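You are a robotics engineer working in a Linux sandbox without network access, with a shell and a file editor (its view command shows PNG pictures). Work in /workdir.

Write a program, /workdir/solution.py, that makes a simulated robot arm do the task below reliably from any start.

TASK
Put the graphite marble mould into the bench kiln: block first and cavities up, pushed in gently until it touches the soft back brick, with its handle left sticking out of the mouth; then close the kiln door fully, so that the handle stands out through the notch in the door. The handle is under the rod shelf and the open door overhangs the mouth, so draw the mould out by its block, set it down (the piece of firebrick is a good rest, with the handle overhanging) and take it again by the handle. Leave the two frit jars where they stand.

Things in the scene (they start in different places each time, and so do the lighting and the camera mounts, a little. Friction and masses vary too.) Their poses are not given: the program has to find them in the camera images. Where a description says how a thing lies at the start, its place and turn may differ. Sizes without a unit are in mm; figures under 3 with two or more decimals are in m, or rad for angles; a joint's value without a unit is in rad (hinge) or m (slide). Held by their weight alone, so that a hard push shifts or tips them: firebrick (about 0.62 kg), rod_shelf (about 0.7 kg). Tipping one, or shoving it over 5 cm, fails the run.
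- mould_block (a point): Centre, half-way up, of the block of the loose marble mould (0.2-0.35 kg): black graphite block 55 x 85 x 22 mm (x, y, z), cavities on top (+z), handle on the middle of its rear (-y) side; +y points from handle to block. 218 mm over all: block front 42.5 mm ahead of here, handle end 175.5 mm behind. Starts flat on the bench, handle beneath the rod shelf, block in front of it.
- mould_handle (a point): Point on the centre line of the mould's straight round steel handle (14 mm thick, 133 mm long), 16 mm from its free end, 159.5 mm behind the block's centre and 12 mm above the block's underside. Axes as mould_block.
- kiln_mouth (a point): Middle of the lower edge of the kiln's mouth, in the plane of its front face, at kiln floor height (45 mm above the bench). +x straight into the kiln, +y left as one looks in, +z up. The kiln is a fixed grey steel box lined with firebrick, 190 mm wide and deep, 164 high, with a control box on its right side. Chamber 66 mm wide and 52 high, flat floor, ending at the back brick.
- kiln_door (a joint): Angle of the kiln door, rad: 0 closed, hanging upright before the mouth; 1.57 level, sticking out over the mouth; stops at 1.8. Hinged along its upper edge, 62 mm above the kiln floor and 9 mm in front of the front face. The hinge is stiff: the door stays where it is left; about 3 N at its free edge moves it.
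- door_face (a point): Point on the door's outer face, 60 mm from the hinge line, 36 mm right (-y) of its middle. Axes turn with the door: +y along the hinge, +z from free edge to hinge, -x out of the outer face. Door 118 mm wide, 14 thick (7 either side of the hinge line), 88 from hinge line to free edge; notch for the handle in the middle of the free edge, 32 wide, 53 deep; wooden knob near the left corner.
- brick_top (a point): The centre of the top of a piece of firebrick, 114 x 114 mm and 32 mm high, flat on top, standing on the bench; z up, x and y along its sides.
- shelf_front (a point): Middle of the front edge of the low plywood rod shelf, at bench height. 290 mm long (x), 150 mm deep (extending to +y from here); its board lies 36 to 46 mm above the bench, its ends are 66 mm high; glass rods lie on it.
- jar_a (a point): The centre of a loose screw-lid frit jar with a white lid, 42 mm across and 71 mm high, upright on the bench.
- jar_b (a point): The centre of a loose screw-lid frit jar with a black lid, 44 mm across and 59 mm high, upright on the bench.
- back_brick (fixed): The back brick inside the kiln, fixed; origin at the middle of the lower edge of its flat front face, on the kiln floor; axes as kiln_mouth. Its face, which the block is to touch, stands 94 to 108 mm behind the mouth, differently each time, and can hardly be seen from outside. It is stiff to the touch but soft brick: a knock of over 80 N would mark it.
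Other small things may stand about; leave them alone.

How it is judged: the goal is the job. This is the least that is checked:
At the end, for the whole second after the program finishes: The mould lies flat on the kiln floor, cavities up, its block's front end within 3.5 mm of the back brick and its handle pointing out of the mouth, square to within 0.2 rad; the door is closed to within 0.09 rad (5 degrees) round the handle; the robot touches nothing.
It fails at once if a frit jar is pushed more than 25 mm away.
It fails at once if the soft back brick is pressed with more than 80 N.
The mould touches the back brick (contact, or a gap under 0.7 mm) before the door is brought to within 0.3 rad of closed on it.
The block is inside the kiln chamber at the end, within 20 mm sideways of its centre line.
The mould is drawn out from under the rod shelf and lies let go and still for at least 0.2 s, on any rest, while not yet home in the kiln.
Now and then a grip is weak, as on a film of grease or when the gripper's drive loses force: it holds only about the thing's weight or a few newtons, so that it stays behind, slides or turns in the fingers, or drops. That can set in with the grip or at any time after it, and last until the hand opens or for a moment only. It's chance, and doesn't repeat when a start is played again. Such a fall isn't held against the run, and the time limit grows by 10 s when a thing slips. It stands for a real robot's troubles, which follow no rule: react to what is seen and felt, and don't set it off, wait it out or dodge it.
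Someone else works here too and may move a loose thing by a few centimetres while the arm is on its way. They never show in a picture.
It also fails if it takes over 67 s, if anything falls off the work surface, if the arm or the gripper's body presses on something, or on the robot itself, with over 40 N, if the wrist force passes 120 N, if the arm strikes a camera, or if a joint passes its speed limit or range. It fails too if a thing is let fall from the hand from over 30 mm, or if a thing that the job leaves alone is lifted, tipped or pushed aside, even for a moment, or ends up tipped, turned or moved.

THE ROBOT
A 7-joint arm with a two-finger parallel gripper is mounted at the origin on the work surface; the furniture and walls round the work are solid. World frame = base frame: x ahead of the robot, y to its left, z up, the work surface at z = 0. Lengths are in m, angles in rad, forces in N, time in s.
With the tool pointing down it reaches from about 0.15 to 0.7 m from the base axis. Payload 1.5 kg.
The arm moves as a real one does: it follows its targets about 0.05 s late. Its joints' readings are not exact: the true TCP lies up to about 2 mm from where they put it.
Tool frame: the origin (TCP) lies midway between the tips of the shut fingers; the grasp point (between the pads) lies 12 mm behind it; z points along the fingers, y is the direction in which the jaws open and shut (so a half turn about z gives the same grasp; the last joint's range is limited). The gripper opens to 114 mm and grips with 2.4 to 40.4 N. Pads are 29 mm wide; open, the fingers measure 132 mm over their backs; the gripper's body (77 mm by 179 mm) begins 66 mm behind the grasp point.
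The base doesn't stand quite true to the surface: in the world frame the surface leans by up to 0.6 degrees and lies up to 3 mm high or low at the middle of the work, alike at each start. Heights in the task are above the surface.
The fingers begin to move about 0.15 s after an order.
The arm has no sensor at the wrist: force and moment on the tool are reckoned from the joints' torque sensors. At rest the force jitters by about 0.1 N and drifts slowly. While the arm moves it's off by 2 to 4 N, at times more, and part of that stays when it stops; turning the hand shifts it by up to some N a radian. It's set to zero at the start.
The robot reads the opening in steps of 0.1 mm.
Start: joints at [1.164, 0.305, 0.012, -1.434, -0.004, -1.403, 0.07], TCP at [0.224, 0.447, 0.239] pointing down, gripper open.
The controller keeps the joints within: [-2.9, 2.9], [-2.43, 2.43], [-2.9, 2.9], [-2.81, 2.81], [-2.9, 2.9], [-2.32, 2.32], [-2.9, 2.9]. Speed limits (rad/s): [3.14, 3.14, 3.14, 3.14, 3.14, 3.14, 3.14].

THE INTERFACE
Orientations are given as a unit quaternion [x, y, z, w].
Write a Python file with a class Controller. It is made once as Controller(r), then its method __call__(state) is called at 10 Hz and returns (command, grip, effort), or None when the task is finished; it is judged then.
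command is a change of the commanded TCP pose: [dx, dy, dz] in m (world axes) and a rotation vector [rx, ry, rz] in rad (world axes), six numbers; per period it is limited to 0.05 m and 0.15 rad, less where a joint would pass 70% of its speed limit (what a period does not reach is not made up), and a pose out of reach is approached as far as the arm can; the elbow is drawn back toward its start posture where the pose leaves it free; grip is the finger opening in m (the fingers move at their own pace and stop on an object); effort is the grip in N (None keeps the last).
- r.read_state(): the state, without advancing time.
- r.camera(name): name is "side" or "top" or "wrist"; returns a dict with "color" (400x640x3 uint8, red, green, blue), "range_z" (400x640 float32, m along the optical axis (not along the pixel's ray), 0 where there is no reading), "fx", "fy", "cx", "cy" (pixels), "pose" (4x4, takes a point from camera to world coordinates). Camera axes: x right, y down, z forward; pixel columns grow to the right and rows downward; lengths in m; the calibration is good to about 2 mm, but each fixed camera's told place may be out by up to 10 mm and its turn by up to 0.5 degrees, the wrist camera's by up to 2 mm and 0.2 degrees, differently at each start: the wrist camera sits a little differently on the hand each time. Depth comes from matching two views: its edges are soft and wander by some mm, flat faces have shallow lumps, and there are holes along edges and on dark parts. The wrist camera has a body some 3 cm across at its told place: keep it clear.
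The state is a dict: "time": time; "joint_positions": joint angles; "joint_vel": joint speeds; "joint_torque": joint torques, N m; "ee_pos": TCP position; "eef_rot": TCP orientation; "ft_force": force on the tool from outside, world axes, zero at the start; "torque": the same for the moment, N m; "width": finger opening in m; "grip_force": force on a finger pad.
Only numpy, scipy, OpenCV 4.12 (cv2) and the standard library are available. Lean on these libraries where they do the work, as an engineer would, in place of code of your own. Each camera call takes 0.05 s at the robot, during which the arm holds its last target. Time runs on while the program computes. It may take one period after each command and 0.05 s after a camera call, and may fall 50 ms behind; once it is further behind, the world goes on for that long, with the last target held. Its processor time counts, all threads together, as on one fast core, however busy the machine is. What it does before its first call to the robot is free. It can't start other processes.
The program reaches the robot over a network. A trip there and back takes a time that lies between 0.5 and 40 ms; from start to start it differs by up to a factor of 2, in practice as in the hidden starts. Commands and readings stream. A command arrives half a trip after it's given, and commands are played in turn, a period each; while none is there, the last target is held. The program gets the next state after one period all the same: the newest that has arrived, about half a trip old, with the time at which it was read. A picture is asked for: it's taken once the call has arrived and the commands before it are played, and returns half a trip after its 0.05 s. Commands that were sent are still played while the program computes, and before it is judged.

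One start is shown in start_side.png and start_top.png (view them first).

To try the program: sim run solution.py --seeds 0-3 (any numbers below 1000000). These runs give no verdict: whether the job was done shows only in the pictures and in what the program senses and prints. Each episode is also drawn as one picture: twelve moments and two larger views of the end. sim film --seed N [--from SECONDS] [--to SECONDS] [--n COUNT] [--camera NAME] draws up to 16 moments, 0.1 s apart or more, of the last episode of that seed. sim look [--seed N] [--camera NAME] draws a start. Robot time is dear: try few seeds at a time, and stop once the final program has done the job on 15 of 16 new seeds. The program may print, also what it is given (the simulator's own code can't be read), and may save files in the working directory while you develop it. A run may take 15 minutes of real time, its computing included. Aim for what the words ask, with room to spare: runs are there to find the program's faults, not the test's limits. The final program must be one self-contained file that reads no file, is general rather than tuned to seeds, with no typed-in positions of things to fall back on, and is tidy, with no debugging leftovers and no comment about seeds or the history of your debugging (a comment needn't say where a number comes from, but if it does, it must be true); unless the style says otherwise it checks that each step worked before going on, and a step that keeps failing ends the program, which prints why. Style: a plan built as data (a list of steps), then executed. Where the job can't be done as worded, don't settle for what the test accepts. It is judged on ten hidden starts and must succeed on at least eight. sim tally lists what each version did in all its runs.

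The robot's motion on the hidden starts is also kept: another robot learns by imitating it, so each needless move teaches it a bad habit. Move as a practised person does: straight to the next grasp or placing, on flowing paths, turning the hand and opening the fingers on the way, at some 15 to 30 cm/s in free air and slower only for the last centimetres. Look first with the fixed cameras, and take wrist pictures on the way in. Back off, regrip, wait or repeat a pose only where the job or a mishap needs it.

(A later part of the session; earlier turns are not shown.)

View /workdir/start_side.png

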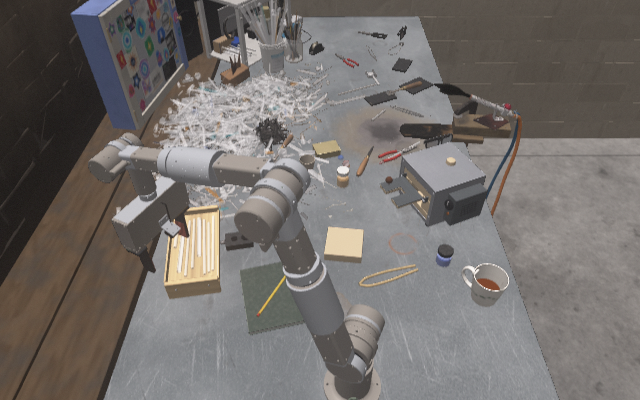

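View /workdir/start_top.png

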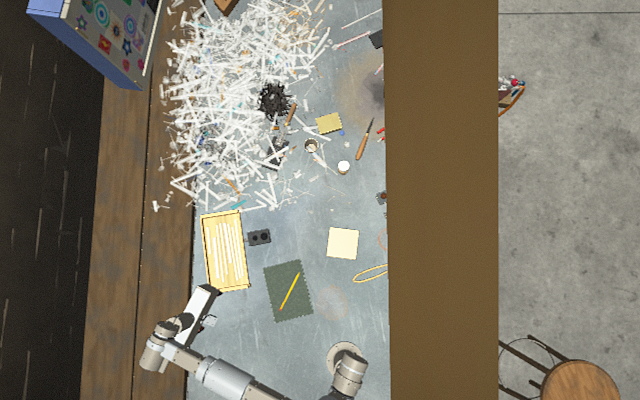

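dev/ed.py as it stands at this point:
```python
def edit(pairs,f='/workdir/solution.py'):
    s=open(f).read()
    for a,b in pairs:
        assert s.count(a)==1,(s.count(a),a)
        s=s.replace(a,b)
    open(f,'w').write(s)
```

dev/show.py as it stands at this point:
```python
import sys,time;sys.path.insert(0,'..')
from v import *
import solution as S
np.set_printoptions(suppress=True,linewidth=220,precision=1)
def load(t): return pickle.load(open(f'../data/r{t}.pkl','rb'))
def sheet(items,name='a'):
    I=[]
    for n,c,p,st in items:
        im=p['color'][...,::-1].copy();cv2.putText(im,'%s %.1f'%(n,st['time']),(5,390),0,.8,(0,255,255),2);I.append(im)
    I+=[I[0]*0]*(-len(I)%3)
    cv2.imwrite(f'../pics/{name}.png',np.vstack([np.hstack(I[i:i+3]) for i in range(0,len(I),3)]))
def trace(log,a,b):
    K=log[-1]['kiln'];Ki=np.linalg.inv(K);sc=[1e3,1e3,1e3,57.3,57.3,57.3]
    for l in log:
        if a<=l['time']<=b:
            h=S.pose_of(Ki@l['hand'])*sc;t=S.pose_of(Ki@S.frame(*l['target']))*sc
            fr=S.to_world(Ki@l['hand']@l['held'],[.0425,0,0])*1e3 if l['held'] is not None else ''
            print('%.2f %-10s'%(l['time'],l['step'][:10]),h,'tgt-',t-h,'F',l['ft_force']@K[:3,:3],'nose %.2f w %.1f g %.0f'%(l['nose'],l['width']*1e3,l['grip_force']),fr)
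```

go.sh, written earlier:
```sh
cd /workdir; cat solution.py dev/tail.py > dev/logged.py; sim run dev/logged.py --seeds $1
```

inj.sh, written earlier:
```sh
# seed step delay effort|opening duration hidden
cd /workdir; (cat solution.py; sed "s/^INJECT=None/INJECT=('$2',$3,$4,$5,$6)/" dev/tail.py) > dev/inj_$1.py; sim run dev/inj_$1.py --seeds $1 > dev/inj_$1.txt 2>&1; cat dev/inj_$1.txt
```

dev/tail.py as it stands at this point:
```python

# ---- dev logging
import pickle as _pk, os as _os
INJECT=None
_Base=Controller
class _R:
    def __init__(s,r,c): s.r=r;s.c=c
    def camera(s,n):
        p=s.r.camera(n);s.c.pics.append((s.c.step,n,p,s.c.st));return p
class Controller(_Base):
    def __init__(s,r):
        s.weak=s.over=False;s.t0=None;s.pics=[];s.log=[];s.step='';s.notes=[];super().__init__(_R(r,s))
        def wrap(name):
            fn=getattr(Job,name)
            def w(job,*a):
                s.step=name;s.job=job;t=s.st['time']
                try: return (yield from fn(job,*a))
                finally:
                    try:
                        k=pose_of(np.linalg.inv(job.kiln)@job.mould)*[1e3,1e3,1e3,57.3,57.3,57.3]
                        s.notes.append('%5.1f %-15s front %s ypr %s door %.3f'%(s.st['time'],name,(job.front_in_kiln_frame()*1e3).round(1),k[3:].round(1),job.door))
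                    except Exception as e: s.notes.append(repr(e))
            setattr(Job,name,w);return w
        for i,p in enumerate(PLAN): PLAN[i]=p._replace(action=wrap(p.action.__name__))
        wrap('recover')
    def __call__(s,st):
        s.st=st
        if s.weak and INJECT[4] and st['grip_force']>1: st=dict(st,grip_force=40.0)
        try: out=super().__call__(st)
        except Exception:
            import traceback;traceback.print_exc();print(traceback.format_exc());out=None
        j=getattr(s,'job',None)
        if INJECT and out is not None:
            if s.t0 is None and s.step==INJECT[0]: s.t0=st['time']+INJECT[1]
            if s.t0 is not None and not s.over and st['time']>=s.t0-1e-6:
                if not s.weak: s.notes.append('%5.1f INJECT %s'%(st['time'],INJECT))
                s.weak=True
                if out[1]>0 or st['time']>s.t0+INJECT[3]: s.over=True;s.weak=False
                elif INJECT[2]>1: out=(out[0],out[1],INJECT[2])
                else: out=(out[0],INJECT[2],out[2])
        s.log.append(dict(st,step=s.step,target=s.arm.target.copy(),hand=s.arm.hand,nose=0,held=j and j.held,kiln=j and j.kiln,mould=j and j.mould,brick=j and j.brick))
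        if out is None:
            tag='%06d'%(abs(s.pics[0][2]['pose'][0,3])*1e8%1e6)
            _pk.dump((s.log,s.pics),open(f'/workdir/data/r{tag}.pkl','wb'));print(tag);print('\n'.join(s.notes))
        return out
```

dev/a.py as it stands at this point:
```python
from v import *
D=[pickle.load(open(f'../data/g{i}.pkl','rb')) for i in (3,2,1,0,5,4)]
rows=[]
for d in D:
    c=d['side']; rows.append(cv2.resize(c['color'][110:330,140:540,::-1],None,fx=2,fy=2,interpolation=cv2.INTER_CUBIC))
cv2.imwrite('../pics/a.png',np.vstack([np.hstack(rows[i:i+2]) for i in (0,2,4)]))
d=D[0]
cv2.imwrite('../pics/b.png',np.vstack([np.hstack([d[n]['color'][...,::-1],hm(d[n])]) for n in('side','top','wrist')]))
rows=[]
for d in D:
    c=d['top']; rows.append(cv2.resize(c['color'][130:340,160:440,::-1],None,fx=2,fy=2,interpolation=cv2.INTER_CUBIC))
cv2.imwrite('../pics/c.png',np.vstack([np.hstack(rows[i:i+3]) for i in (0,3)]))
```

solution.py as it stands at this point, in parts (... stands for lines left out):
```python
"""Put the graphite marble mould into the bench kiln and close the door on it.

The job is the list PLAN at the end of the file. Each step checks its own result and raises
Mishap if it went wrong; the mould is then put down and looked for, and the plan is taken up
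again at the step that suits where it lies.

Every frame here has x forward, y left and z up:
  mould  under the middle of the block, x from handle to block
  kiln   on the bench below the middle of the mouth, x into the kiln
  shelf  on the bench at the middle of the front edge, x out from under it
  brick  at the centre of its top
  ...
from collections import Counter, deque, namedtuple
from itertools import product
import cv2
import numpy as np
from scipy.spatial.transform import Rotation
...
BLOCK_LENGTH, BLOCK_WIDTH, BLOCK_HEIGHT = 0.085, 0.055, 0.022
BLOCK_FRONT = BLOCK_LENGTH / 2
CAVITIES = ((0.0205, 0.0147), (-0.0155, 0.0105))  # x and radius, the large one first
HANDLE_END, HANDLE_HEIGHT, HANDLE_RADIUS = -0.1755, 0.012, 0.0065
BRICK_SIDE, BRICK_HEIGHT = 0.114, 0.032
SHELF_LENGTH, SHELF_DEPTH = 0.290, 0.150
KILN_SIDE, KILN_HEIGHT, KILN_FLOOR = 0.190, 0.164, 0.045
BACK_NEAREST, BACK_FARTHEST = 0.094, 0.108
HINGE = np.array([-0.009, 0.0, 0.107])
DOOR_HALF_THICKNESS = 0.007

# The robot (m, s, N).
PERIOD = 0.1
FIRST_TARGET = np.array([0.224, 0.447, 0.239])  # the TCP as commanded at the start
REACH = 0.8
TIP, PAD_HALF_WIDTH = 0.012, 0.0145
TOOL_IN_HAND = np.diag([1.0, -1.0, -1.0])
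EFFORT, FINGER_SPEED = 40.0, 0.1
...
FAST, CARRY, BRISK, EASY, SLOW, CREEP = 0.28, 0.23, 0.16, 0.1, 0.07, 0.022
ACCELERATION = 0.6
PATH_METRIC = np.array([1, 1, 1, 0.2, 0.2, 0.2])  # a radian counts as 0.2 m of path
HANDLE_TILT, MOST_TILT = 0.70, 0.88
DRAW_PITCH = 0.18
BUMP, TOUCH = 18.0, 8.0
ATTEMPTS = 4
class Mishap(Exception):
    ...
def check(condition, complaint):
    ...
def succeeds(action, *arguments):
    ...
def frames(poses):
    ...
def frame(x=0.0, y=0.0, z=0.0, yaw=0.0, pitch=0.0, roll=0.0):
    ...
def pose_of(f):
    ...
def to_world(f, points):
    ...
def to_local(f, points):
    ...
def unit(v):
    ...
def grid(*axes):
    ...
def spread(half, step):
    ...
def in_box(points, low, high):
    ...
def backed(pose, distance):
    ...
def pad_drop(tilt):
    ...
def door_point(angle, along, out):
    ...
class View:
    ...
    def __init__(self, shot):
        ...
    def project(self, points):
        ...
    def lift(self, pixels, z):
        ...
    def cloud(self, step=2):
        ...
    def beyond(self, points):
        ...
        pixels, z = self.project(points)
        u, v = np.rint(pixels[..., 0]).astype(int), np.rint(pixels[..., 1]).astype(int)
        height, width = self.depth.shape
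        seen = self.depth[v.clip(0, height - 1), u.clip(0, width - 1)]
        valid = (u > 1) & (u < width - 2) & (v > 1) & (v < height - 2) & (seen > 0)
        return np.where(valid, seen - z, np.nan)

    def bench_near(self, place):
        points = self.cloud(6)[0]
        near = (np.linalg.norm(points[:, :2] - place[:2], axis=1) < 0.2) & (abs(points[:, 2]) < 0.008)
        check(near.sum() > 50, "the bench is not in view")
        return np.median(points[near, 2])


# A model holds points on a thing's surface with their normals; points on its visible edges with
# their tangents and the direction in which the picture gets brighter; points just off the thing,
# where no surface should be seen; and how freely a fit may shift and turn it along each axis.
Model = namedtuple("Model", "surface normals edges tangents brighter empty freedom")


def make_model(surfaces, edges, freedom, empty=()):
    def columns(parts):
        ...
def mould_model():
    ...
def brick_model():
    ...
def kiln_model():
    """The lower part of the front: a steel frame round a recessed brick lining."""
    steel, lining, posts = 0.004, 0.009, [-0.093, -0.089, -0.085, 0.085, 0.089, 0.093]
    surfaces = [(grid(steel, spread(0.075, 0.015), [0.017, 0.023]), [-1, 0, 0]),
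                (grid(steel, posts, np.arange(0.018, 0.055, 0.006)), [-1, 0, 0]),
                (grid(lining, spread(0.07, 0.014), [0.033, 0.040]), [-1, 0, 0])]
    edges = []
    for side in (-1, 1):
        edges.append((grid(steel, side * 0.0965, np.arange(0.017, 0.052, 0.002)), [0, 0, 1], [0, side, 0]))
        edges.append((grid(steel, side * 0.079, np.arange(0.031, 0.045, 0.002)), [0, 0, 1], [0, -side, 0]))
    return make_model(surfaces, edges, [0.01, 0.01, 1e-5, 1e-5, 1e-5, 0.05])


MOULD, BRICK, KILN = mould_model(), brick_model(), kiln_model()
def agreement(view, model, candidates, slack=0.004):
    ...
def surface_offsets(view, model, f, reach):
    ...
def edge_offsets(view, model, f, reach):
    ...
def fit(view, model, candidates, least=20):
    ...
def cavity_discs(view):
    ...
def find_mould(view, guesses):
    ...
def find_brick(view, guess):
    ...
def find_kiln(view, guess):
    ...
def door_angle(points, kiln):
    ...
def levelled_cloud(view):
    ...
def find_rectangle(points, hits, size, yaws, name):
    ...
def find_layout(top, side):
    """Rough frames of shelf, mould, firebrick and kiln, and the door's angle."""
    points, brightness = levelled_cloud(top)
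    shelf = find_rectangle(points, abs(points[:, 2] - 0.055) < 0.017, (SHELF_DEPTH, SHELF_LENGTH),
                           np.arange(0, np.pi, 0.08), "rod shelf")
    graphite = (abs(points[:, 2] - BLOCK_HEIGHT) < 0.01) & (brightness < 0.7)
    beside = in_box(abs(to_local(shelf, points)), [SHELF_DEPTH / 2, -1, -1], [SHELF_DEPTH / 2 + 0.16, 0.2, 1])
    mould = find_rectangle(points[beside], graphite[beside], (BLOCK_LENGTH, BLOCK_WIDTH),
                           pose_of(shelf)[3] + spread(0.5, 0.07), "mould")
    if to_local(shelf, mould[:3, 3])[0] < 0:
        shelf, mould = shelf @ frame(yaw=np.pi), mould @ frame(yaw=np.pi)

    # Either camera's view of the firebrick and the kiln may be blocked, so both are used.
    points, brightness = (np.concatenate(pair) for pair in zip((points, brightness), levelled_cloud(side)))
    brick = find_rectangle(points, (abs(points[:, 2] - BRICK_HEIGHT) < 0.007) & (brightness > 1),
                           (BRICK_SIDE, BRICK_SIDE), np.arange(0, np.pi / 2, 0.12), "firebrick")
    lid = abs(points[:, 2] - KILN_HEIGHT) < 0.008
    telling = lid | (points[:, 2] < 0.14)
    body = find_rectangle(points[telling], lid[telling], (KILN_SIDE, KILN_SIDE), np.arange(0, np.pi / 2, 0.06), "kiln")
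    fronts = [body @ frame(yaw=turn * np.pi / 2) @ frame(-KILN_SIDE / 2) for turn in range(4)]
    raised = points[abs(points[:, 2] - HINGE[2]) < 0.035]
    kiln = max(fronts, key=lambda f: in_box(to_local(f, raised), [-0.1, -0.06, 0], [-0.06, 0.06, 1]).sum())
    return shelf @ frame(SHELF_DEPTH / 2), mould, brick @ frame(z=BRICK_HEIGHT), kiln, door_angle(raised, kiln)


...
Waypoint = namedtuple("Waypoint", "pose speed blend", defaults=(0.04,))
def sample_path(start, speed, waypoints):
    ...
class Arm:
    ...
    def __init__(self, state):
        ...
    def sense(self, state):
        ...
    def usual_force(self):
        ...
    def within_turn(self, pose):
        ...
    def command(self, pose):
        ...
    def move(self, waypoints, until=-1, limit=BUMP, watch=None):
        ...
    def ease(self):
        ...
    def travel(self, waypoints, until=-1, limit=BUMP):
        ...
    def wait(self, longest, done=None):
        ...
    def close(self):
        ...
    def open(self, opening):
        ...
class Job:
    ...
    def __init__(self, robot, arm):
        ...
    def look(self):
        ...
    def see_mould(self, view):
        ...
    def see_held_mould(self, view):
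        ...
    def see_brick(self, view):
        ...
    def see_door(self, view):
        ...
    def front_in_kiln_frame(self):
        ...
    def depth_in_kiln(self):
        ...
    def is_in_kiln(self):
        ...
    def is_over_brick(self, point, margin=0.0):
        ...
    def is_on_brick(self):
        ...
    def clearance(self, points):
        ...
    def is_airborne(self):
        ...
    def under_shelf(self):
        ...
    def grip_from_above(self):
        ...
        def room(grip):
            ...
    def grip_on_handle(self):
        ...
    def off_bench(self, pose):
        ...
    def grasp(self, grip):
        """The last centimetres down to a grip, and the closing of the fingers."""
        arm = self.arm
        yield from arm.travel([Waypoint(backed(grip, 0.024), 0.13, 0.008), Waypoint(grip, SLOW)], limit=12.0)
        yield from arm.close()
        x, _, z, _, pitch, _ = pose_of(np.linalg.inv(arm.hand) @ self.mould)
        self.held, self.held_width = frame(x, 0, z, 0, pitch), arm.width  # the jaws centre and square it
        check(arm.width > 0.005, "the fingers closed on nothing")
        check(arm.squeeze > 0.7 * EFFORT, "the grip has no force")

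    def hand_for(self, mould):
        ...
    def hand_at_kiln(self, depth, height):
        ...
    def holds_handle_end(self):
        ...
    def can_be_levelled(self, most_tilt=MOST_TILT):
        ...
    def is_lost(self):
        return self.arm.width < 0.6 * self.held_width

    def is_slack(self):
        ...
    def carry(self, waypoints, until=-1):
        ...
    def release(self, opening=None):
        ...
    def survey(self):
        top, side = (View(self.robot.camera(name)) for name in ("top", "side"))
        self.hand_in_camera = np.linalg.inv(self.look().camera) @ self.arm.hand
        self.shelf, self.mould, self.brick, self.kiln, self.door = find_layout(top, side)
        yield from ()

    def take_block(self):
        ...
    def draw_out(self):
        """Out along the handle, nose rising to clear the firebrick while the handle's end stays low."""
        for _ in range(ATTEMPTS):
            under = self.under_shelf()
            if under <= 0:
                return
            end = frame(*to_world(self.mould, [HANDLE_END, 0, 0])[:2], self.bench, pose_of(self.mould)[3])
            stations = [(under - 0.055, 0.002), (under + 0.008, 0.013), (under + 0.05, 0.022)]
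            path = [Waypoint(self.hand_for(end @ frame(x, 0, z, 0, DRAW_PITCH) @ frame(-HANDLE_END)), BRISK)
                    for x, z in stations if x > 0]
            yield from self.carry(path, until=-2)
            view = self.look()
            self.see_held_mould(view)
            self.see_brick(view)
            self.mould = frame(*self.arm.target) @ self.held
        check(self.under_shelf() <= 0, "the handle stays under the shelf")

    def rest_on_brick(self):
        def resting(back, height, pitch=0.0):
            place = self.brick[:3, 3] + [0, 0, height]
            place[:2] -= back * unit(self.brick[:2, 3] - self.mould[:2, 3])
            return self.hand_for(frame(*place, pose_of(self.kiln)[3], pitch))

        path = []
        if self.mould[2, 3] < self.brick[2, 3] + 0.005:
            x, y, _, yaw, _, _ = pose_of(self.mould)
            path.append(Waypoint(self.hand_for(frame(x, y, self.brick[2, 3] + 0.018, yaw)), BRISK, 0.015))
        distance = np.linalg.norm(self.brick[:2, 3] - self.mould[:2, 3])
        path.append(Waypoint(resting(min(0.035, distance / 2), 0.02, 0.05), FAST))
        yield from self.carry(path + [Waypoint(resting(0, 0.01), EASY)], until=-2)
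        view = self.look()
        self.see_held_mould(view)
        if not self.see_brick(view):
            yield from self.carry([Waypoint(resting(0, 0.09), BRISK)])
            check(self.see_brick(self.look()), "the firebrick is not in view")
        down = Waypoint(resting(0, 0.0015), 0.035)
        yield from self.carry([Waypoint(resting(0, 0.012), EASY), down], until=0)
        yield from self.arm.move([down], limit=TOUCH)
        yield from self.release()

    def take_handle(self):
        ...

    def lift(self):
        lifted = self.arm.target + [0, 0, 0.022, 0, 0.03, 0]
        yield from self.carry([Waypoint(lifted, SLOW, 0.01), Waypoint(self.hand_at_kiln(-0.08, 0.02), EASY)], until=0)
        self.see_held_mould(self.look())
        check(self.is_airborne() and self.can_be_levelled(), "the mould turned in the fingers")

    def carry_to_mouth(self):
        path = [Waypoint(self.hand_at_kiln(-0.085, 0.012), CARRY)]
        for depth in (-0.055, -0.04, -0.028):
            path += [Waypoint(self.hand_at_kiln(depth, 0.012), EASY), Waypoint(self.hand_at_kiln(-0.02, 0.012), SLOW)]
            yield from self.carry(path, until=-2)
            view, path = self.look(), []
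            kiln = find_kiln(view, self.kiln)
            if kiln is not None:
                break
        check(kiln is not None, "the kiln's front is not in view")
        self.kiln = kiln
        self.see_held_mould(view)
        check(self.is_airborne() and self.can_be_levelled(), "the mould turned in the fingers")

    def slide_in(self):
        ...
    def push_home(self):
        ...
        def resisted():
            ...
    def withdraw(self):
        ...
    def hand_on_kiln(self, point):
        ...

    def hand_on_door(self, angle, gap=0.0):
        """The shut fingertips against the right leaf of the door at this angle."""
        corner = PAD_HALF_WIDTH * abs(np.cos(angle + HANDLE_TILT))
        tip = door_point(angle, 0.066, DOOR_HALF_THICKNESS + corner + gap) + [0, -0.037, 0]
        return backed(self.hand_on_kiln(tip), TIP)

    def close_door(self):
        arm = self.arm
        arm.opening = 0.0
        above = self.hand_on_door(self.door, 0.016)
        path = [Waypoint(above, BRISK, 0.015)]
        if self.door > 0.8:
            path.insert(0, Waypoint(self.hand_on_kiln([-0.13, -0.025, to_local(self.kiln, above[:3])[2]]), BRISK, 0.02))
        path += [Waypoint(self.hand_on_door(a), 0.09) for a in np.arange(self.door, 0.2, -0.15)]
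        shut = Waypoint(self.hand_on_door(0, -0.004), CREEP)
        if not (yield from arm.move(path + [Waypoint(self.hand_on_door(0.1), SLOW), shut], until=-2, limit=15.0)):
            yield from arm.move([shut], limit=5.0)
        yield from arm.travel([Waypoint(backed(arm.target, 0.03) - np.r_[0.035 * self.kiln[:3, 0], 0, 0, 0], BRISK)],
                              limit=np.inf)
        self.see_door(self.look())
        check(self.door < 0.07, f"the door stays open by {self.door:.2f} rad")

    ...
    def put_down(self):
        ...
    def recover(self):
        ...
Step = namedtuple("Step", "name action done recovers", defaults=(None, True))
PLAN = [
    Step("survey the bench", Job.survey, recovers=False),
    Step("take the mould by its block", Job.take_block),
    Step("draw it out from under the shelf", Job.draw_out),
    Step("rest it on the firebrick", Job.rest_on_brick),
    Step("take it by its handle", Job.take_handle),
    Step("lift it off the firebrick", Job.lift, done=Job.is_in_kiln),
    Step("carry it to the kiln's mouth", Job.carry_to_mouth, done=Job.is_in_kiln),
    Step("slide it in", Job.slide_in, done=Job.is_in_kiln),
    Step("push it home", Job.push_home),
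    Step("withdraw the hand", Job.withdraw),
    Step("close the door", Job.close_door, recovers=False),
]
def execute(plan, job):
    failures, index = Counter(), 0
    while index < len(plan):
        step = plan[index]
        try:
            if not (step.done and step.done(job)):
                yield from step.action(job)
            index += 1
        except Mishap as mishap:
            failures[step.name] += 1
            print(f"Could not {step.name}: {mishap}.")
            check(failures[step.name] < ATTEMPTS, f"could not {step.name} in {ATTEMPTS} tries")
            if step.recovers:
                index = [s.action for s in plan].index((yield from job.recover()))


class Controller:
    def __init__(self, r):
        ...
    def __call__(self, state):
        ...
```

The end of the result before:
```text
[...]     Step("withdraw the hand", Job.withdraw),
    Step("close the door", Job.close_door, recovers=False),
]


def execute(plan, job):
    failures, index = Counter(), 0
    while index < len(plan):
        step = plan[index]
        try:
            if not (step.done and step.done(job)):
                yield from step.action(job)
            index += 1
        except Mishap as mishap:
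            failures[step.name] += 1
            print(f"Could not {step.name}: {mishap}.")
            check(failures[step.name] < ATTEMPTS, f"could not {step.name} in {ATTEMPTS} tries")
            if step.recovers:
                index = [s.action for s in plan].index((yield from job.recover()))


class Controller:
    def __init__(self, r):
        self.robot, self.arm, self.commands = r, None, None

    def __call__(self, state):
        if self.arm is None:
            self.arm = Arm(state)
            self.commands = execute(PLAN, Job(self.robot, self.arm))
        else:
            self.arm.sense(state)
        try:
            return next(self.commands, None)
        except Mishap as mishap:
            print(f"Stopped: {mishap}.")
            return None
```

```bash
cd /workdir/dev; python3 - <<'E'
from ed import edit
s=open('../solution.py').read()
def between(a,b): return s[s.index(a):s.index(b)]
edit([
(between("    def bench_near","# A model holds"),'''    def bench_near(self, place):
        """The height of the part of the bench in view that is nearest to a place."""
        points = self.cloud(6)[0]
        points = points[abs(points[:, 2]) < 0.008]
        check(len(points) > 50, "the bench is not in view")
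        nearest = np.argsort(np.linalg.norm(points[:, :2] - place[:2], axis=1))[:1000]
        return np.median(points[nearest, 2])


'''),
("return self.arm.width < 0.6 * self.held_width","return self.arm.width < max(0.6 * self.held_width, 0.005)"),
("check(arm.width > 0.005, ","check(not self.is_lost(), "),
("check(arm.squeeze > 0.7 * EFFORT, ","check(not self.is_slack(), "),
("[0, 0, 0.022, 0, 0.03, 0]","[0, 0, 0.024, 0, 0, 0]"),
('''"""Rough frames of shelf, mould, firebrick and kiln, and the door's angle."""''','''"""Rough frames of shelf, mould, firebrick and kiln."""'''),
(", kiln, door_angle(raised, kiln)",", kiln"),
("self.kiln, self.door = find_layout","self.kiln = find_layout"),
("    fronts = [body","    # The kiln's front is the side from which the open door sticks out.\n    fronts = [body"),
("        yield from ()\n","        yield from ()  # a step like the others, but without motion\n"),
("""            stations = [(under""","""            # How far the handle's end has come, and its height; the last only keeps the motion flowing.
            stations = [(under"""),
("    def rest_on_brick(self):\n",'''    def rest_on_brick(self):
        """Set the block on the middle of the firebrick, already square to the kiln."""
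'''),
("    def carry_to_mouth(self):\n",'''    def carry_to_mouth(self):
        """Bring the block before the mouth, where one picture shows both it and the kiln's front."""
'''),
("    def close_door(self):\n",'''    def close_door(self):
        """Rise past the door's free edge, sweep the door down until its stop is felt, and back away."""
'''),
("The job is the list PLAN at the end of the file. Each step checks its own result and raises\nMishap if it went wrong; the mould is then put down and looked for, and the plan is taken up\nagain at the step that suits where it lies.",
 "The job is the list PLAN near the end of the file. Each result is checked by sight or touch, and\nMishap is raised if it went wrong; the mould is then looked for, put down if need be, and the plan\nis taken up again at the step that suits where it is."),
])
edit([("job.door))","job.door or 0))"),
("                try: return (yield from fn(job,*a))\n","""                try:
                    r=yield from fn(job,*a)
                    if name=='survey' and INJECT and INJECT[0]=='nudge':
                        job.mould=job.mould@frame(0,INJECT[1],0,.15);job.brick=job.brick.copy();job.brick[:2,3]+=INJECT[2:4]
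                    return r
""")],'tail.py')
E
wc -l ../solution.py; awk 'length>120' ../solution.py; grep -c '^$' ../solution.py; grep '^def \|^class \|^    def ' ../solution.py | sort | uniq -d
python3 - <<'E'
from show import *
import glob
for f in sorted(glob.glob('../data/r*.pkl')):
  l,p=pickle.load(open(f,'rb'));t=time.process_time();r=S.find_layout(S.View(p[0][2]),S.View(p[1][2]))
  m=[x['mould'] for x in l if x['step']=='draw_out'][0]
  e=lambda a,b:(S.pose_of(np.linalg.inv(a)@b)[[0,1,3]]*[1e3,1e3,57.3])
  print(f[-10:-4],e(m,r[1]),e(l[-1]['brick'],r[2])[:2],e(l[-1]['kiln'],r[3]),round(time.process_time()-t,2))
E
sh inj.sh 40 nudge 0.035 0.02 -0.04 0; sh inj.sh 41 slide_in 0.75 2.4 99 1; sh inj.sh 42 lift 0 2.4 99 1
```

```text
911 ../solution.py
163
011156 [ 6.5  2.3 -2.2] [-3.9 -4.3] [13.6 -1.5  0.4] 0.64
012963 [ 0.3  0.3 -2.4] [ 0.8 -2.4] [ 5.6  1.5 -2.5] 0.63
015190 [-6.2 15.4 -1.3] [10.3  2. ] [ 6.2  9.1 -0.5] 0.57
079121 [-1.   7.9  0.9] [ 4.9 -7.6] [ 6.   3.6 -0.8] 0.56
165916 [ 4.  -3.5 -2.9] [-2.5 -1.2] [ 4.5 -4.6  0.7] 0.59
169680 [ 2.3  2.9 -0.1] [0.3 1. ] [ 6.7  2.9 -2.2] 0.56
183187 [-19.8   7.7   0.2] [14.9 -2.6] [-4.5  7.6  0. ] 0.53
274773 [-1.   2.6 -1.8] [-2.7  5.9] [ 5.4  1.9 -1.3] 0.56
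284753 [-8.4 -9.3  6.1] [-1.1 10.1] [ 8.7 -1.1  1.8] 0.5
436189 [ 7.   1.6 -1.5] [ 4.3 -6.6] [15.1  7.9 -1.2] 0.56
530514 [-7.2 11.2 -4.5] [  9.4 -13.2] [-1.7 12.4 -2.3] 0.55
564833 [-15.3  -2.   -2.9] [ 4.6 -1.7] [12.3 -5.3  2.3] 0.56
566133 [-12.8  -8.7   0.2] [3.8 0.6] [ 5.5  1.7 -1.1] 0.56
612952 [-0.3  8.1  2.8] [-0.4 -4.3] [ 4.7  8.4 -0.4] 0.54
644381 [ 9.5 -4.1 -0.6] [-2.5 -6.2] [11.5 -0.9 -1.3] 0.56
743032 [-7.4  3.9  3.2] [ 5.2 -4.4] [ 4.6  6.6 -2.2] 0.54
766968 [-9.8 14.1 -2.1] [ 7.4 -8.6] [3.1 6.3 1.5] 0.48
769362 [ 2.1  4.3 -0.3] [-1.7  1.8] [ 5.4 -3.9 -1.1] 0.51
945826 [ -0.5 -11.3   1.3] [-1.  -0.3] [ 7.9 -1.8 -1.6] 0.54
seed 40: ran (20.87 s, 0.13 s of it while the program computed)
  peaks (forces smoothed over 0.04 s; joint_speed as a share of its limit): {'wrist_N': 10.0, 'joint_speed': 0.39}
  printed:
    894972
      0.0 survey          front [-438.4  -89.8    0. ] ypr [-4.6 -0.   0. ] door 0.000
      4.4 take_block      front [-453.5 -118.5   -0.6] ypr [-9.2  0.4  0.7] door 0.000
      5.5 draw_out        front [-324.1 -136.4   50.1] ypr [-9.1  9.8  0.2] door 0.000
      7.4 rest_on_brick   front [-169.3 -191.4   33.7] ypr [-0.  -0.   0.3] door 0.000
     10.0 take_handle     front [-166.6 -192.7   32.3] ypr [-0.   0.1  0.2] door 0.000
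     10.4 lift            front [-168.6 -191.9   46.5] ypr [-0.1 -0.8  0.3] door 0.000
     11.9 carry_to_mouth  front [-48.5  -4.   51.4] ypr [-1.4 -0.1  0.3] door 0.000
     13.0 slide_in        front [17.2  1.7 55.9] ypr [ 0.4 -0.1  0.5] door 0.000
     15.5 push_home       front [104.5   3.4  43.2] ypr [ 0.5 -0.3  0.9] door 0.000
     16.0 withdraw        front [104.5   3.6  43.5] ypr [ 0.2 -0.3  0.9] door 1.565
     19.5 close_door      front [104.5   3.6  43.5] ypr [ 0.2 -0.3  0.9] door 0.026
seed 40 drawn, picture: /workdir/pics/film_30_40.png
1 run
seed 41: ran (31.52 s, 0.12 s of it while the program computed)
  peaks (forces smoothed over 0.04 s; joint_speed as a share of its limit): {'wrist_N': 11.11, 'joint_speed': 0.5}
  printed:
    Could not slide it in: the block did not pass the mouth.
    533030
      0.0 survey          front [-408.5  150.8    0. ] ypr [-13.8  -0.    0. ] door 0.000
      4.4 take_block      front [-397.9  153.5    1.6] ypr [-11.2  -0.7  -0.4] door 0.000
      5.5 draw_out        front [-274.7  128.6   54.7] ypr [-11.1  10.5   0.7] door 0.000
      7.6 rest_on_brick   front [-164.5  -89.3   37.2] ypr [-0.1  0.2  0.5] door 0.000
     10.2 take_handle     front [-164.3  -92.1   34.9] ypr [-0.2  0.3  0.3] door 0.000
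     10.6 lift            front [-165.4  -93.4   48.4] ypr [-0.2 -0.8  0. ] door 0.000
     11.7 carry_to_mouth  front [-42.1   5.3  55.2] ypr [-1.6  0.1  0.4] door 0.000
     12.5 INJECT ('slide_in', 0.75, 2.4, 99, 1)
     12.7 slide_in        front [ 0.5  0.5 -0.5] ypr [  0.2 -15.1  -0. ] door 0.000
     14.6 recover         front [ 2.6 -1.  -0.4] ypr [-3.1  0.1 -0.1] door 0.000
     16.9 take_block      front [ 2.1 -0.4 -1. ] ypr [-3.  -0.1  0.2] door 0.000
     16.9 draw_out        front [ 2.1 -0.4 -1. ] ypr [-3.  -0.1  0.2] door 0.000
     19.1 rest_on_brick   front [-151.5  -83.1   32.7] ypr [ 0.  -0.1  0.2] door 0.000
     21.1 take_handle     front [-150.8  -83.6   31.9] ypr [0.  0.3 0.1] door 0.000
     21.5 lift            front [-152.   -84.5   46.1] ypr [-0.  -0.9  0.2] door 0.000
     22.6 carry_to_mouth  front [-53.8   2.6  57.8] ypr [-0.1  0.   0.4] door 0.000
     23.7 slide_in        front [18.  -0.  54.9] ypr [ 0.3 -0.1 -0.3] door 0.000
     26.3 push_home       front [107.6   1.5  43.4] ypr [-0.2 -0.1  0.5] door 0.000
     26.8 withdraw        front [107.6   4.1  42.6] ypr [ 0.2 -0.6  0.4] door 1.544
     30.2 close_door      front [107.6   4.1  42.6] ypr [ 0.2 -0.6  0.4] door 0.010
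seed 41 drawn, picture: /workdir/pics/film_31_41.png
1 run
seed 42: ran (24.15 s, 0.08 s of it while the program computed)
  peaks (forces smoothed over 0.04 s; joint_speed as a share of its limit): {'wrist_N': 11.81, 'joint_speed': 0.44}
  printed:
    Could not lift it off the firebrick: the mould turned in the fingers.
    094047
      0.0 survey          front [-345.3    7.6    0. ] ypr [-31.6  -0.    0. ] door 0.000
      4.6 take_block      front [-350.4    5.6    1.2] ypr [-28.5  -0.2  -0.3] door 0.000
      5.7 draw_out        front [-235.7  -55.9   52.3] ypr [-28.4  10.3   0.2] door 0.000
      7.5 rest_on_brick   front [-171.9 -118.6   37.6] ypr [-0.1  0.1  0.6] door 0.000
     10.1 take_handle     front [-171.2 -121.7   35. ] ypr [-0.2  0.6  0.3] door 0.000
     10.1 INJECT ('lift', 0, 2.4, 99, 1)
     10.5 lift            front [-172.9 -122.1   33.9] ypr [-0.5 -4.7 -0. ] door 0.000
     12.3 recover         front [-173.3 -120.3   35. ] ypr [-1.1  0.5  0.4] door 0.000
     13.7 take_handle     front [-173.1 -120.9   34.9] ypr [-1.1  0.5 -0.2] door 0.000
     14.1 lift            front [-174.8 -121.3   48.1] ypr [-1.  -0.4 -0.2] door 0.000
     15.3 carry_to_mouth  front [-50.7  14.   53.3] ypr [-2.1 -0.2  0.2] door 0.000
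     16.4 slide_in        front [13.8  0.2 56.3] ypr [-0.  -0.2 -0.1] door 0.000
     18.7 push_home       front [96.3  2.6 43.1] ypr [ 0.  -0.3  0.1] door 0.000
     19.1 withdraw        front [96.2  5.1 42.2] ypr [ 0.5 -0.7  0.1] door 1.661
     22.8 close_door      front [96.2  5.1 42.2] ypr [ 0.5 -0.7  0.1] door 0.016
seed 42 drawn, picture: /workdir/pics/film_32_42.png
1 run
```

```bash
cd /workdir/dev; python3 - <<'E'
from ed import edit
edit([
("[0, 0, 0.024, 0, 0, 0]","[0, 0, 0.03, 0, 0, 0]"),
("BACK_NEAREST, BACK_FARTHEST =","KILN_RECESS = 0.004  # of the visible steel front behind the plane of the mouth\nBACK_NEAREST, BACK_FARTHEST ="),
("steel, lining, posts = 0.004, 0.009, [","steel, lining = KILN_RECESS, KILN_RECESS + 0.005\n    posts = ["),
("frame(-KILN_SIDE / 2) for","frame(-KILN_SIDE / 2 - KILN_RECESS) for"),
("""index((yield from job.recover()))
""","""index((yield from job.recover()))
    print(f"Done: block {1000 * job.depth_in_kiln():.0f} mm into the kiln, door at {job.door:.2f} rad.")
"""),
])
E
cd ..; awk 'length>120' solution.py; python3 - <<'E'
import re
s=open('solution.py').read()
print([n for n in set(re.findall(r'\b[A-Z][A-Z_]{2,}\b',s))|set(re.findall(r'def (\w+)',s)) if len(re.findall(r'\b'+n+r'\b',s))<2])
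E
sim run solution.py --seeds 100-115
```

```text
['BORDER_REPLICATE', 'TCP', '__call__', 'RETR_LIST', 'CHAIN_APPROX_NONE', 'INTER_LINEAR', 'TM_CCORR']
seed 100: ran (24.97 s, 0.12 s of it while the program computed)
  peaks (forces smoothed over 0.04 s; joint_speed as a share of its limit): {'wrist_N': 10.6, 'joint_speed': 0.43}
  printed:
    Could not push it home: the back brick was not felt.
    Done: block 108 mm into the kiln, door at 0.02 rad.
seed 101: ran (20.67 s, 0.12 s of it while the program computed)
  peaks (forces smoothed over 0.04 s; joint_speed as a share of its limit): {'wrist_N': 11.52, 'joint_speed': 0.44}
  printed:
    Done: block 99 mm into the kiln, door at 0.02 rad.
seed 102: ran (21.14 s, 0.11 s of it while the program computed)
  peaks (forces smoothed over 0.04 s; joint_speed as a share of its limit): {'wrist_N': 13.27, 'joint_speed': 0.44}
  printed:
    Done: block 107 mm into the kiln, door at 0.01 rad.
seed 103: ran (21.11 s, 0.09 s of it while the program computed)
  peaks (forces smoothed over 0.04 s; joint_speed as a share of its limit): {'wrist_N': 15.92, 'joint_speed': 0.53}
  printed:
    Done: block 107 mm into the kiln, door at 0.01 rad.
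seed 104: ran (21.31 s, 0.12 s of it while the program computed)
  peaks (forces smoothed over 0.04 s; joint_speed as a share of its limit): {'wrist_N': 10.01, 'joint_speed': 0.4}
  printed:
    Done: block 102 mm into the kiln, door at 0.01 rad.
seed 105: ran (24.74 s, 0.12 s of it while the program computed)
  peaks (forces smoothed over 0.04 s; joint_speed as a share of its limit): {'wrist_N': 7.76, 'joint_speed': 0.47}
  printed:
    Could not lift it off the firebrick: the grip failed or the mould struck something.
    Done: block 101 mm into the kiln, door at 0.03 rad.
seed 106: ran (21.17 s, 0.11 s of it while the program computed)
  peaks (forces smoothed over 0.04 s; joint_speed as a share of its limit): {'wrist_N': 13.36, 'joint_speed': 0.43}
  printed:
    Done: block 107 mm into the kiln, door at 0.02 rad.
seed 107: ran (20.43 s, 0.12 s of it while the program computed)
  peaks (forces smoothed over 0.04 s; joint_speed as a share of its limit): {'wrist_N': 12.37, 'joint_speed': 0.44}
  printed:
    Done: block 104 mm into the kiln, door at 0.02 rad.
seed 108: ran (20.77 s, 0.17 s of it while the program computed)
  peaks (forces smoothed over 0.04 s; joint_speed as a share of its limit): {'wrist_N': 10.96, 'joint_speed': 0.46}
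  printed:
    Done: block 97 mm into the kiln, door at 0.02 rad.
seed 109: ran (20.74 s, 0.09 s of it while the program computed)
  peaks (forces smoothed over 0.04 s; joint_speed as a share of its limit): {'wrist_N': 12.25, 'joint_speed': 0.49}
  printed:
    Done: block 101 mm into the kiln, door at 0.01 rad.
seed 110: ran (20.65 s, 0.09 s of it while the program computed)
  peaks (forces smoothed over 0.04 s; joint_speed as a share of its limit): {'wrist_N': 11.32, 'joint_speed': 0.41}
  printed:
    Done: block 96 mm into the kiln, door at 0.02 rad.
seed 111: ran (23.42 s, 0.12 s of it while the program computed)
  peaks (forces smoothed over 0.04 s; joint_speed as a share of its limit): {'wrist_N': 10.58, 'joint_speed': 0.43}
  printed:
    Could not lift it off the firebrick: the grip failed or the mould struck something.
    Done: block 106 mm into the kiln, door at 0.05 rad.
seed 112: ran (21.45 s, 0.12 s of it while the program computed)
  peaks (forces smoothed over 0.04 s; joint_speed as a share of its limit): {'wrist_N': 9.45, 'joint_speed': 0.42}
  printed:
    Done: block 94 mm into the kiln, door at 0.02 rad.
seed 113: ran (20.55 s, 0.12 s of it while the program computed)
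  peaks (forces smoothed over 0.04 s; joint_speed as a share of its limit): {'wrist_N': 12.7, 'joint_speed': 0.42}
  printed:
    Done: block 101 mm into the kiln, door at 0.02 rad.
seed 114: ran (34.19 s, 0.1 s of it while the program computed)
  peaks (forces smoothed over 0.04 s; joint_speed as a share of its limit): {'wrist_N': 12.67, 'joint_speed': 0.44}
  printed:
    Could not lift it off the firebrick: the grip failed or the mould struck something.
    Could not carry it to the kiln's mouth: the mould turned in the fingers.
    Done: block 102 mm into the kiln, door at 0.02 rad.
seed 115: ran (20.53 s, 0.08 s of it while the program computed)
  peaks (forces smoothed over 0.04 s; joint_speed as a share of its limit): {'wrist_N': 12.6, 'joint_speed': 0.43}
  printed:
    Done: block 95 mm into the kiln, door at 0.02 rad.
seed 100 drawn, picture: /workdir/pics/film_48_100.png
seed 101 drawn, picture: /workdir/pics/film_48_101.png
seed 102 drawn, picture: /workdir/pics/film_48_102.png
seed 103 drawn, picture: /workdir/pics/film_48_103.png
seed 104 drawn, picture: /workdir/pics/film_48_104.png
seed 105 drawn, picture: /workdir/pics/film_48_105.png
seed 106 drawn, picture: /workdir/pics/film_48_106.png
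seed 107 drawn, picture: /workdir/pics/film_48_107.png
seed 108 drawn, picture: /workdir/pics/film_48_108.png
seed 109 drawn, picture: /workdir/pics/film_48_109.png
seed 110 drawn, picture: /workdir/pics/film_48_110.png
seed 111 drawn, picture: /workdir/pics/film_48_111.png
seed 112 drawn, picture: /workdir/pics/film_48_112.png
seed 113 drawn, picture: /workdir/pics/film_48_113.png
seed 114 drawn, picture: /workdir/pics/film_48_114.png
seed 115 drawn, picture: /workdir/pics/film_48_115.png
16 run
```

```bash
cd /workdir; python3 - <<'E'
import cv2,numpy as np
I=[cv2.imread(f'pics/film_48_{s}.png')[675:] for s in range(100,116)]
I=[cv2.resize(np.hstack([i[:360,:600],i[60:420,700:1100]]),None,fx=.64,fy=.64,interpolation=cv2.INTER_AREA) for i in I]
for i,s in zip(I,range(100,116)): cv2.putText(i,str(s),(5,222),0,.7,(0,255,255),2)
I+=[I[0]*0]*2
cv2.imwrite('pics/a.png',np.vstack([np.hstack(I[i:i+3]) for i in range(0,18,3)]))
E
sim tally | tail -4; sh dev/go.sh 100,105,111,114 | grep -v "drawn\|survey\|draw_out"
```

View /workdir/pics/a.png

```text
version 15, dev/inj_40.py: 1 runs, on seeds 40; peak wrist force 10 N, highest fall 0 mm, largest shift of a thing to be left alone 0 mm
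version 16, dev/inj_41.py: 1 runs, on seeds 41; peak wrist force 11 N, highest fall 5 mm, largest shift of a thing to be left alone 0 mm
version 17, dev/inj_42.py: 1 runs, on seeds 42; peak wrist force 12 N, highest fall 0 mm, largest shift of a thing to be left alone 0 mm
version 18, solution.py as it stands: 16 runs, on seeds 100-115; peak wrist force 16 N, highest fall 9 mm, largest shift of a thing to be left alone 9 mm
seed 100: ran (21.22 s, 0.1 s of it while the program computed)
  peaks (forces smoothed over 0.04 s; joint_speed as a share of its limit): {'wrist_N': 10.59, 'joint_speed': 0.47}
  printed:
    Done: block 107 mm into the kiln, door at 0.02 rad.
    783291
      4.3 take_block      front [-4.762e+02 -8.840e+01  1.000e-01] ypr [-3.7  0.4 -0.1] door 0.000
      7.4 rest_on_brick   front [-154.6 -153.7   35.2] ypr [-0.  -0.   0.5] door 0.000
     10.2 take_handle     front [-151.4 -156.2   33.4] ypr [-0.   0.6  0.5] door 0.000
     10.7 lift            front [-154.1 -157.1   54. ] ypr [-0.1 -0.6  0.3] door 0.000
     12.1 carry_to_mouth  front [-47.1   0.   52. ] ypr [-0.5 -0.2  0.1] door 0.000
     13.0 slide_in        front [12.2  0.6 56. ] ypr [ 0.1 -0.2  0.2] door 0.000
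     15.9 push_home       front [108.9   2.5  43. ] ypr [ 0.2 -0.2  0.3] door 0.000
     16.4 withdraw        front [106.9   0.2  42.1] ypr [-0.6 -0.8  0.4] door 1.534
     19.9 close_door      front [106.9   0.2  42.1] ypr [-0.6 -0.8  0.4] door 0.017
seed 105: ran (24.32 s, 0.11 s of it while the program computed)
  peaks (forces smoothed over 0.04 s; joint_speed as a share of its limit): {'wrist_N': 13.32, 'joint_speed': 0.45}
  printed:
    Could not lift it off the firebrick: the grip failed or the mould struck something.
    Done: block 99 mm into the kiln, door at 0.01 rad.
    809035
      4.5 take_block      front [-409.3   42.1    0.7] ypr [-4.9 -0.4  0.1] door 0.000
      7.5 rest_on_brick   front [-162.3 -155.2   35.1] ypr [ 0.1 -0.   0.2] door 0.000
     10.2 take_handle     front [-160.3 -154.3   34.5] ypr [-0.2  0.3  0.3] door 0.000
     10.4 lift            front [-159.7 -156.6   38.2] ypr [-0.1  0.5 -0.4] door 0.000
     11.8 recover         front [-161.2 -158.6   34.5] ypr [-0.8  0.3  0. ] door 0.000
     13.2 take_handle     front [-161.2 -157.6   34.3] ypr [-0.8  0.2  0.2] door 0.000
     13.7 lift            front [-162.  -159.6   56.7] ypr [-0.5 -0.4  0.7] door 0.000
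     15.1 carry_to_mouth  front [-42.2  17.5  50.1] ypr [-4.7 -0.2  0.1] door 0.000
     16.3 slide_in        front [14.   0.1 56.9] ypr [-0.   0.2 -0. ] door 0.000
     18.8 push_home       front [100.8   1.4  43. ] ypr [-0.1 -0.2  0.4] door 0.000
     19.3 withdraw        front [98.9  2.1 44.5] ypr [-0.3  0.1  0.3] door 1.652
     23.0 close_door      front [98.9  2.1 44.5] ypr [-0.3  0.1  0.3] door 0.013
seed 111: ran (20.62 s, 0.1 s of it while the program computed)
  peaks (forces smoothed over 0.04 s; joint_speed as a share of its limit): {'wrist_N': 10.71, 'joint_speed': 0.44}
  printed:
    Done: block 106 mm into the kiln, door at 0.01 rad.
    351337
      4.4 take_block      front [-407.9   51.1    1.4] ypr [-16.3  -0.3   0.1] door 0.000
      7.2 rest_on_brick   front [-217.4  -81.4   35.6] ypr [-0.  -0.   0.1] door 0.000
      9.9 take_handle     front [-216.3  -81.4   34.9] ypr [-0.2  0.4  0.3] door 0.000
     10.4 lift            front [-218.6  -81.5   55.4] ypr [ 0.2 -0.5 -0.2] door 0.000
     11.6 carry_to_mouth  front [-42.7   0.7  53.2] ypr [-1.4 -0.2 -0.1] door 0.000
     12.5 slide_in        front [15.  -1.3 56. ] ypr [-0.4 -0.1 -0.3] door 0.000
     15.2 push_home       front [105.9   1.8  43. ] ypr [-0.2 -0.2 -0.1] door 0.000
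     15.7 withdraw        front [105.9   4.3  42.2] ypr [ 0.3 -0.5 -0.2] door 1.599
     19.3 close_door      front [105.9   4.3  42.2] ypr [ 0.3 -0.5 -0.2] door 0.013
seed 114: ran (20.67 s, 0.11 s of it while the program computed)
  peaks (forces smoothed over 0.04 s; joint_speed as a share of its limit): {'wrist_N': 16.67, 'joint_speed': 0.44}
  printed:
    Done: block 104 mm into the kiln, door at 0.01 rad.
    099930
      4.2 take_block      front [-481.9   52.2   -1.3] ypr [-4.5 -0.3 -0. ] door 0.000
      7.2 rest_on_brick   front [-180.9  -88.1   34.4] ypr [-0.1  0.   0.4] door 0.000
      9.8 take_handle     front [-178.1  -88.9   32.6] ypr [-0.1  0.5  0.1] door 0.000
     10.3 lift            front [-180.2  -88.    52.8] ypr [ 0.4 -0.9 -0.1] door 0.000
     11.4 carry_to_mouth  front [-51.5   4.9  55.6] ypr [-2.  -0.2  0.6] door 0.000
     12.6 slide_in        front [18.4  1.6 56.9] ypr [ 0.4 -0.1  0.1] door 0.000
     15.0 push_home       front [104.    2.8  43.1] ypr [ 0.  -0.2  0.3] door 0.000
     15.5 withdraw        front [104.    5.6  42. ] ypr [ 0.6 -0.7  0.2] door 1.695
     19.3 close_door      front [104.    5.6  42. ] ypr [ 0.6 -0.7  0.2] door 0.014
4 run
```

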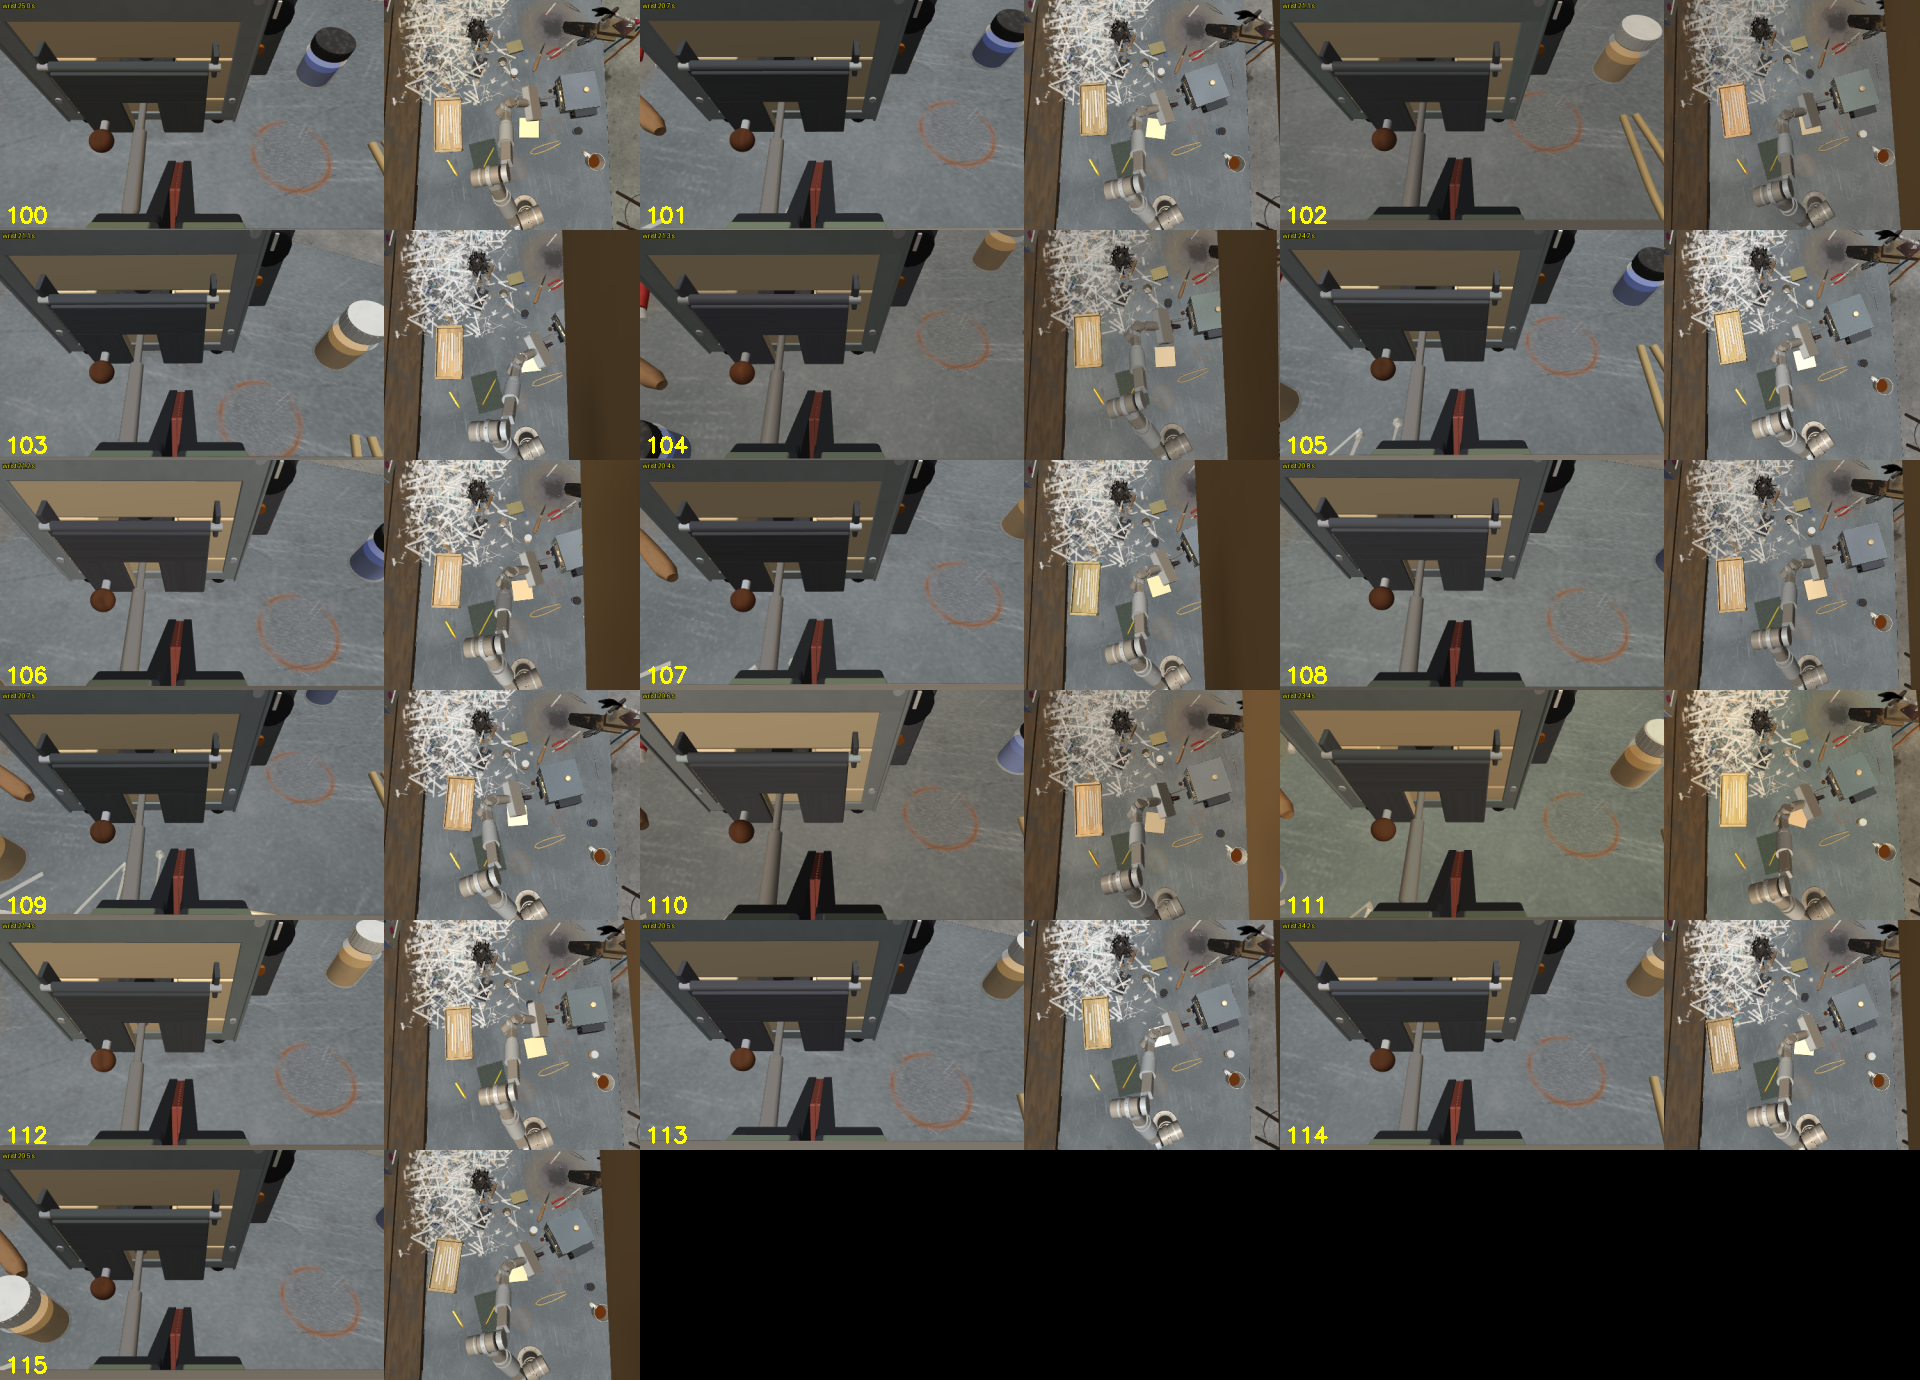

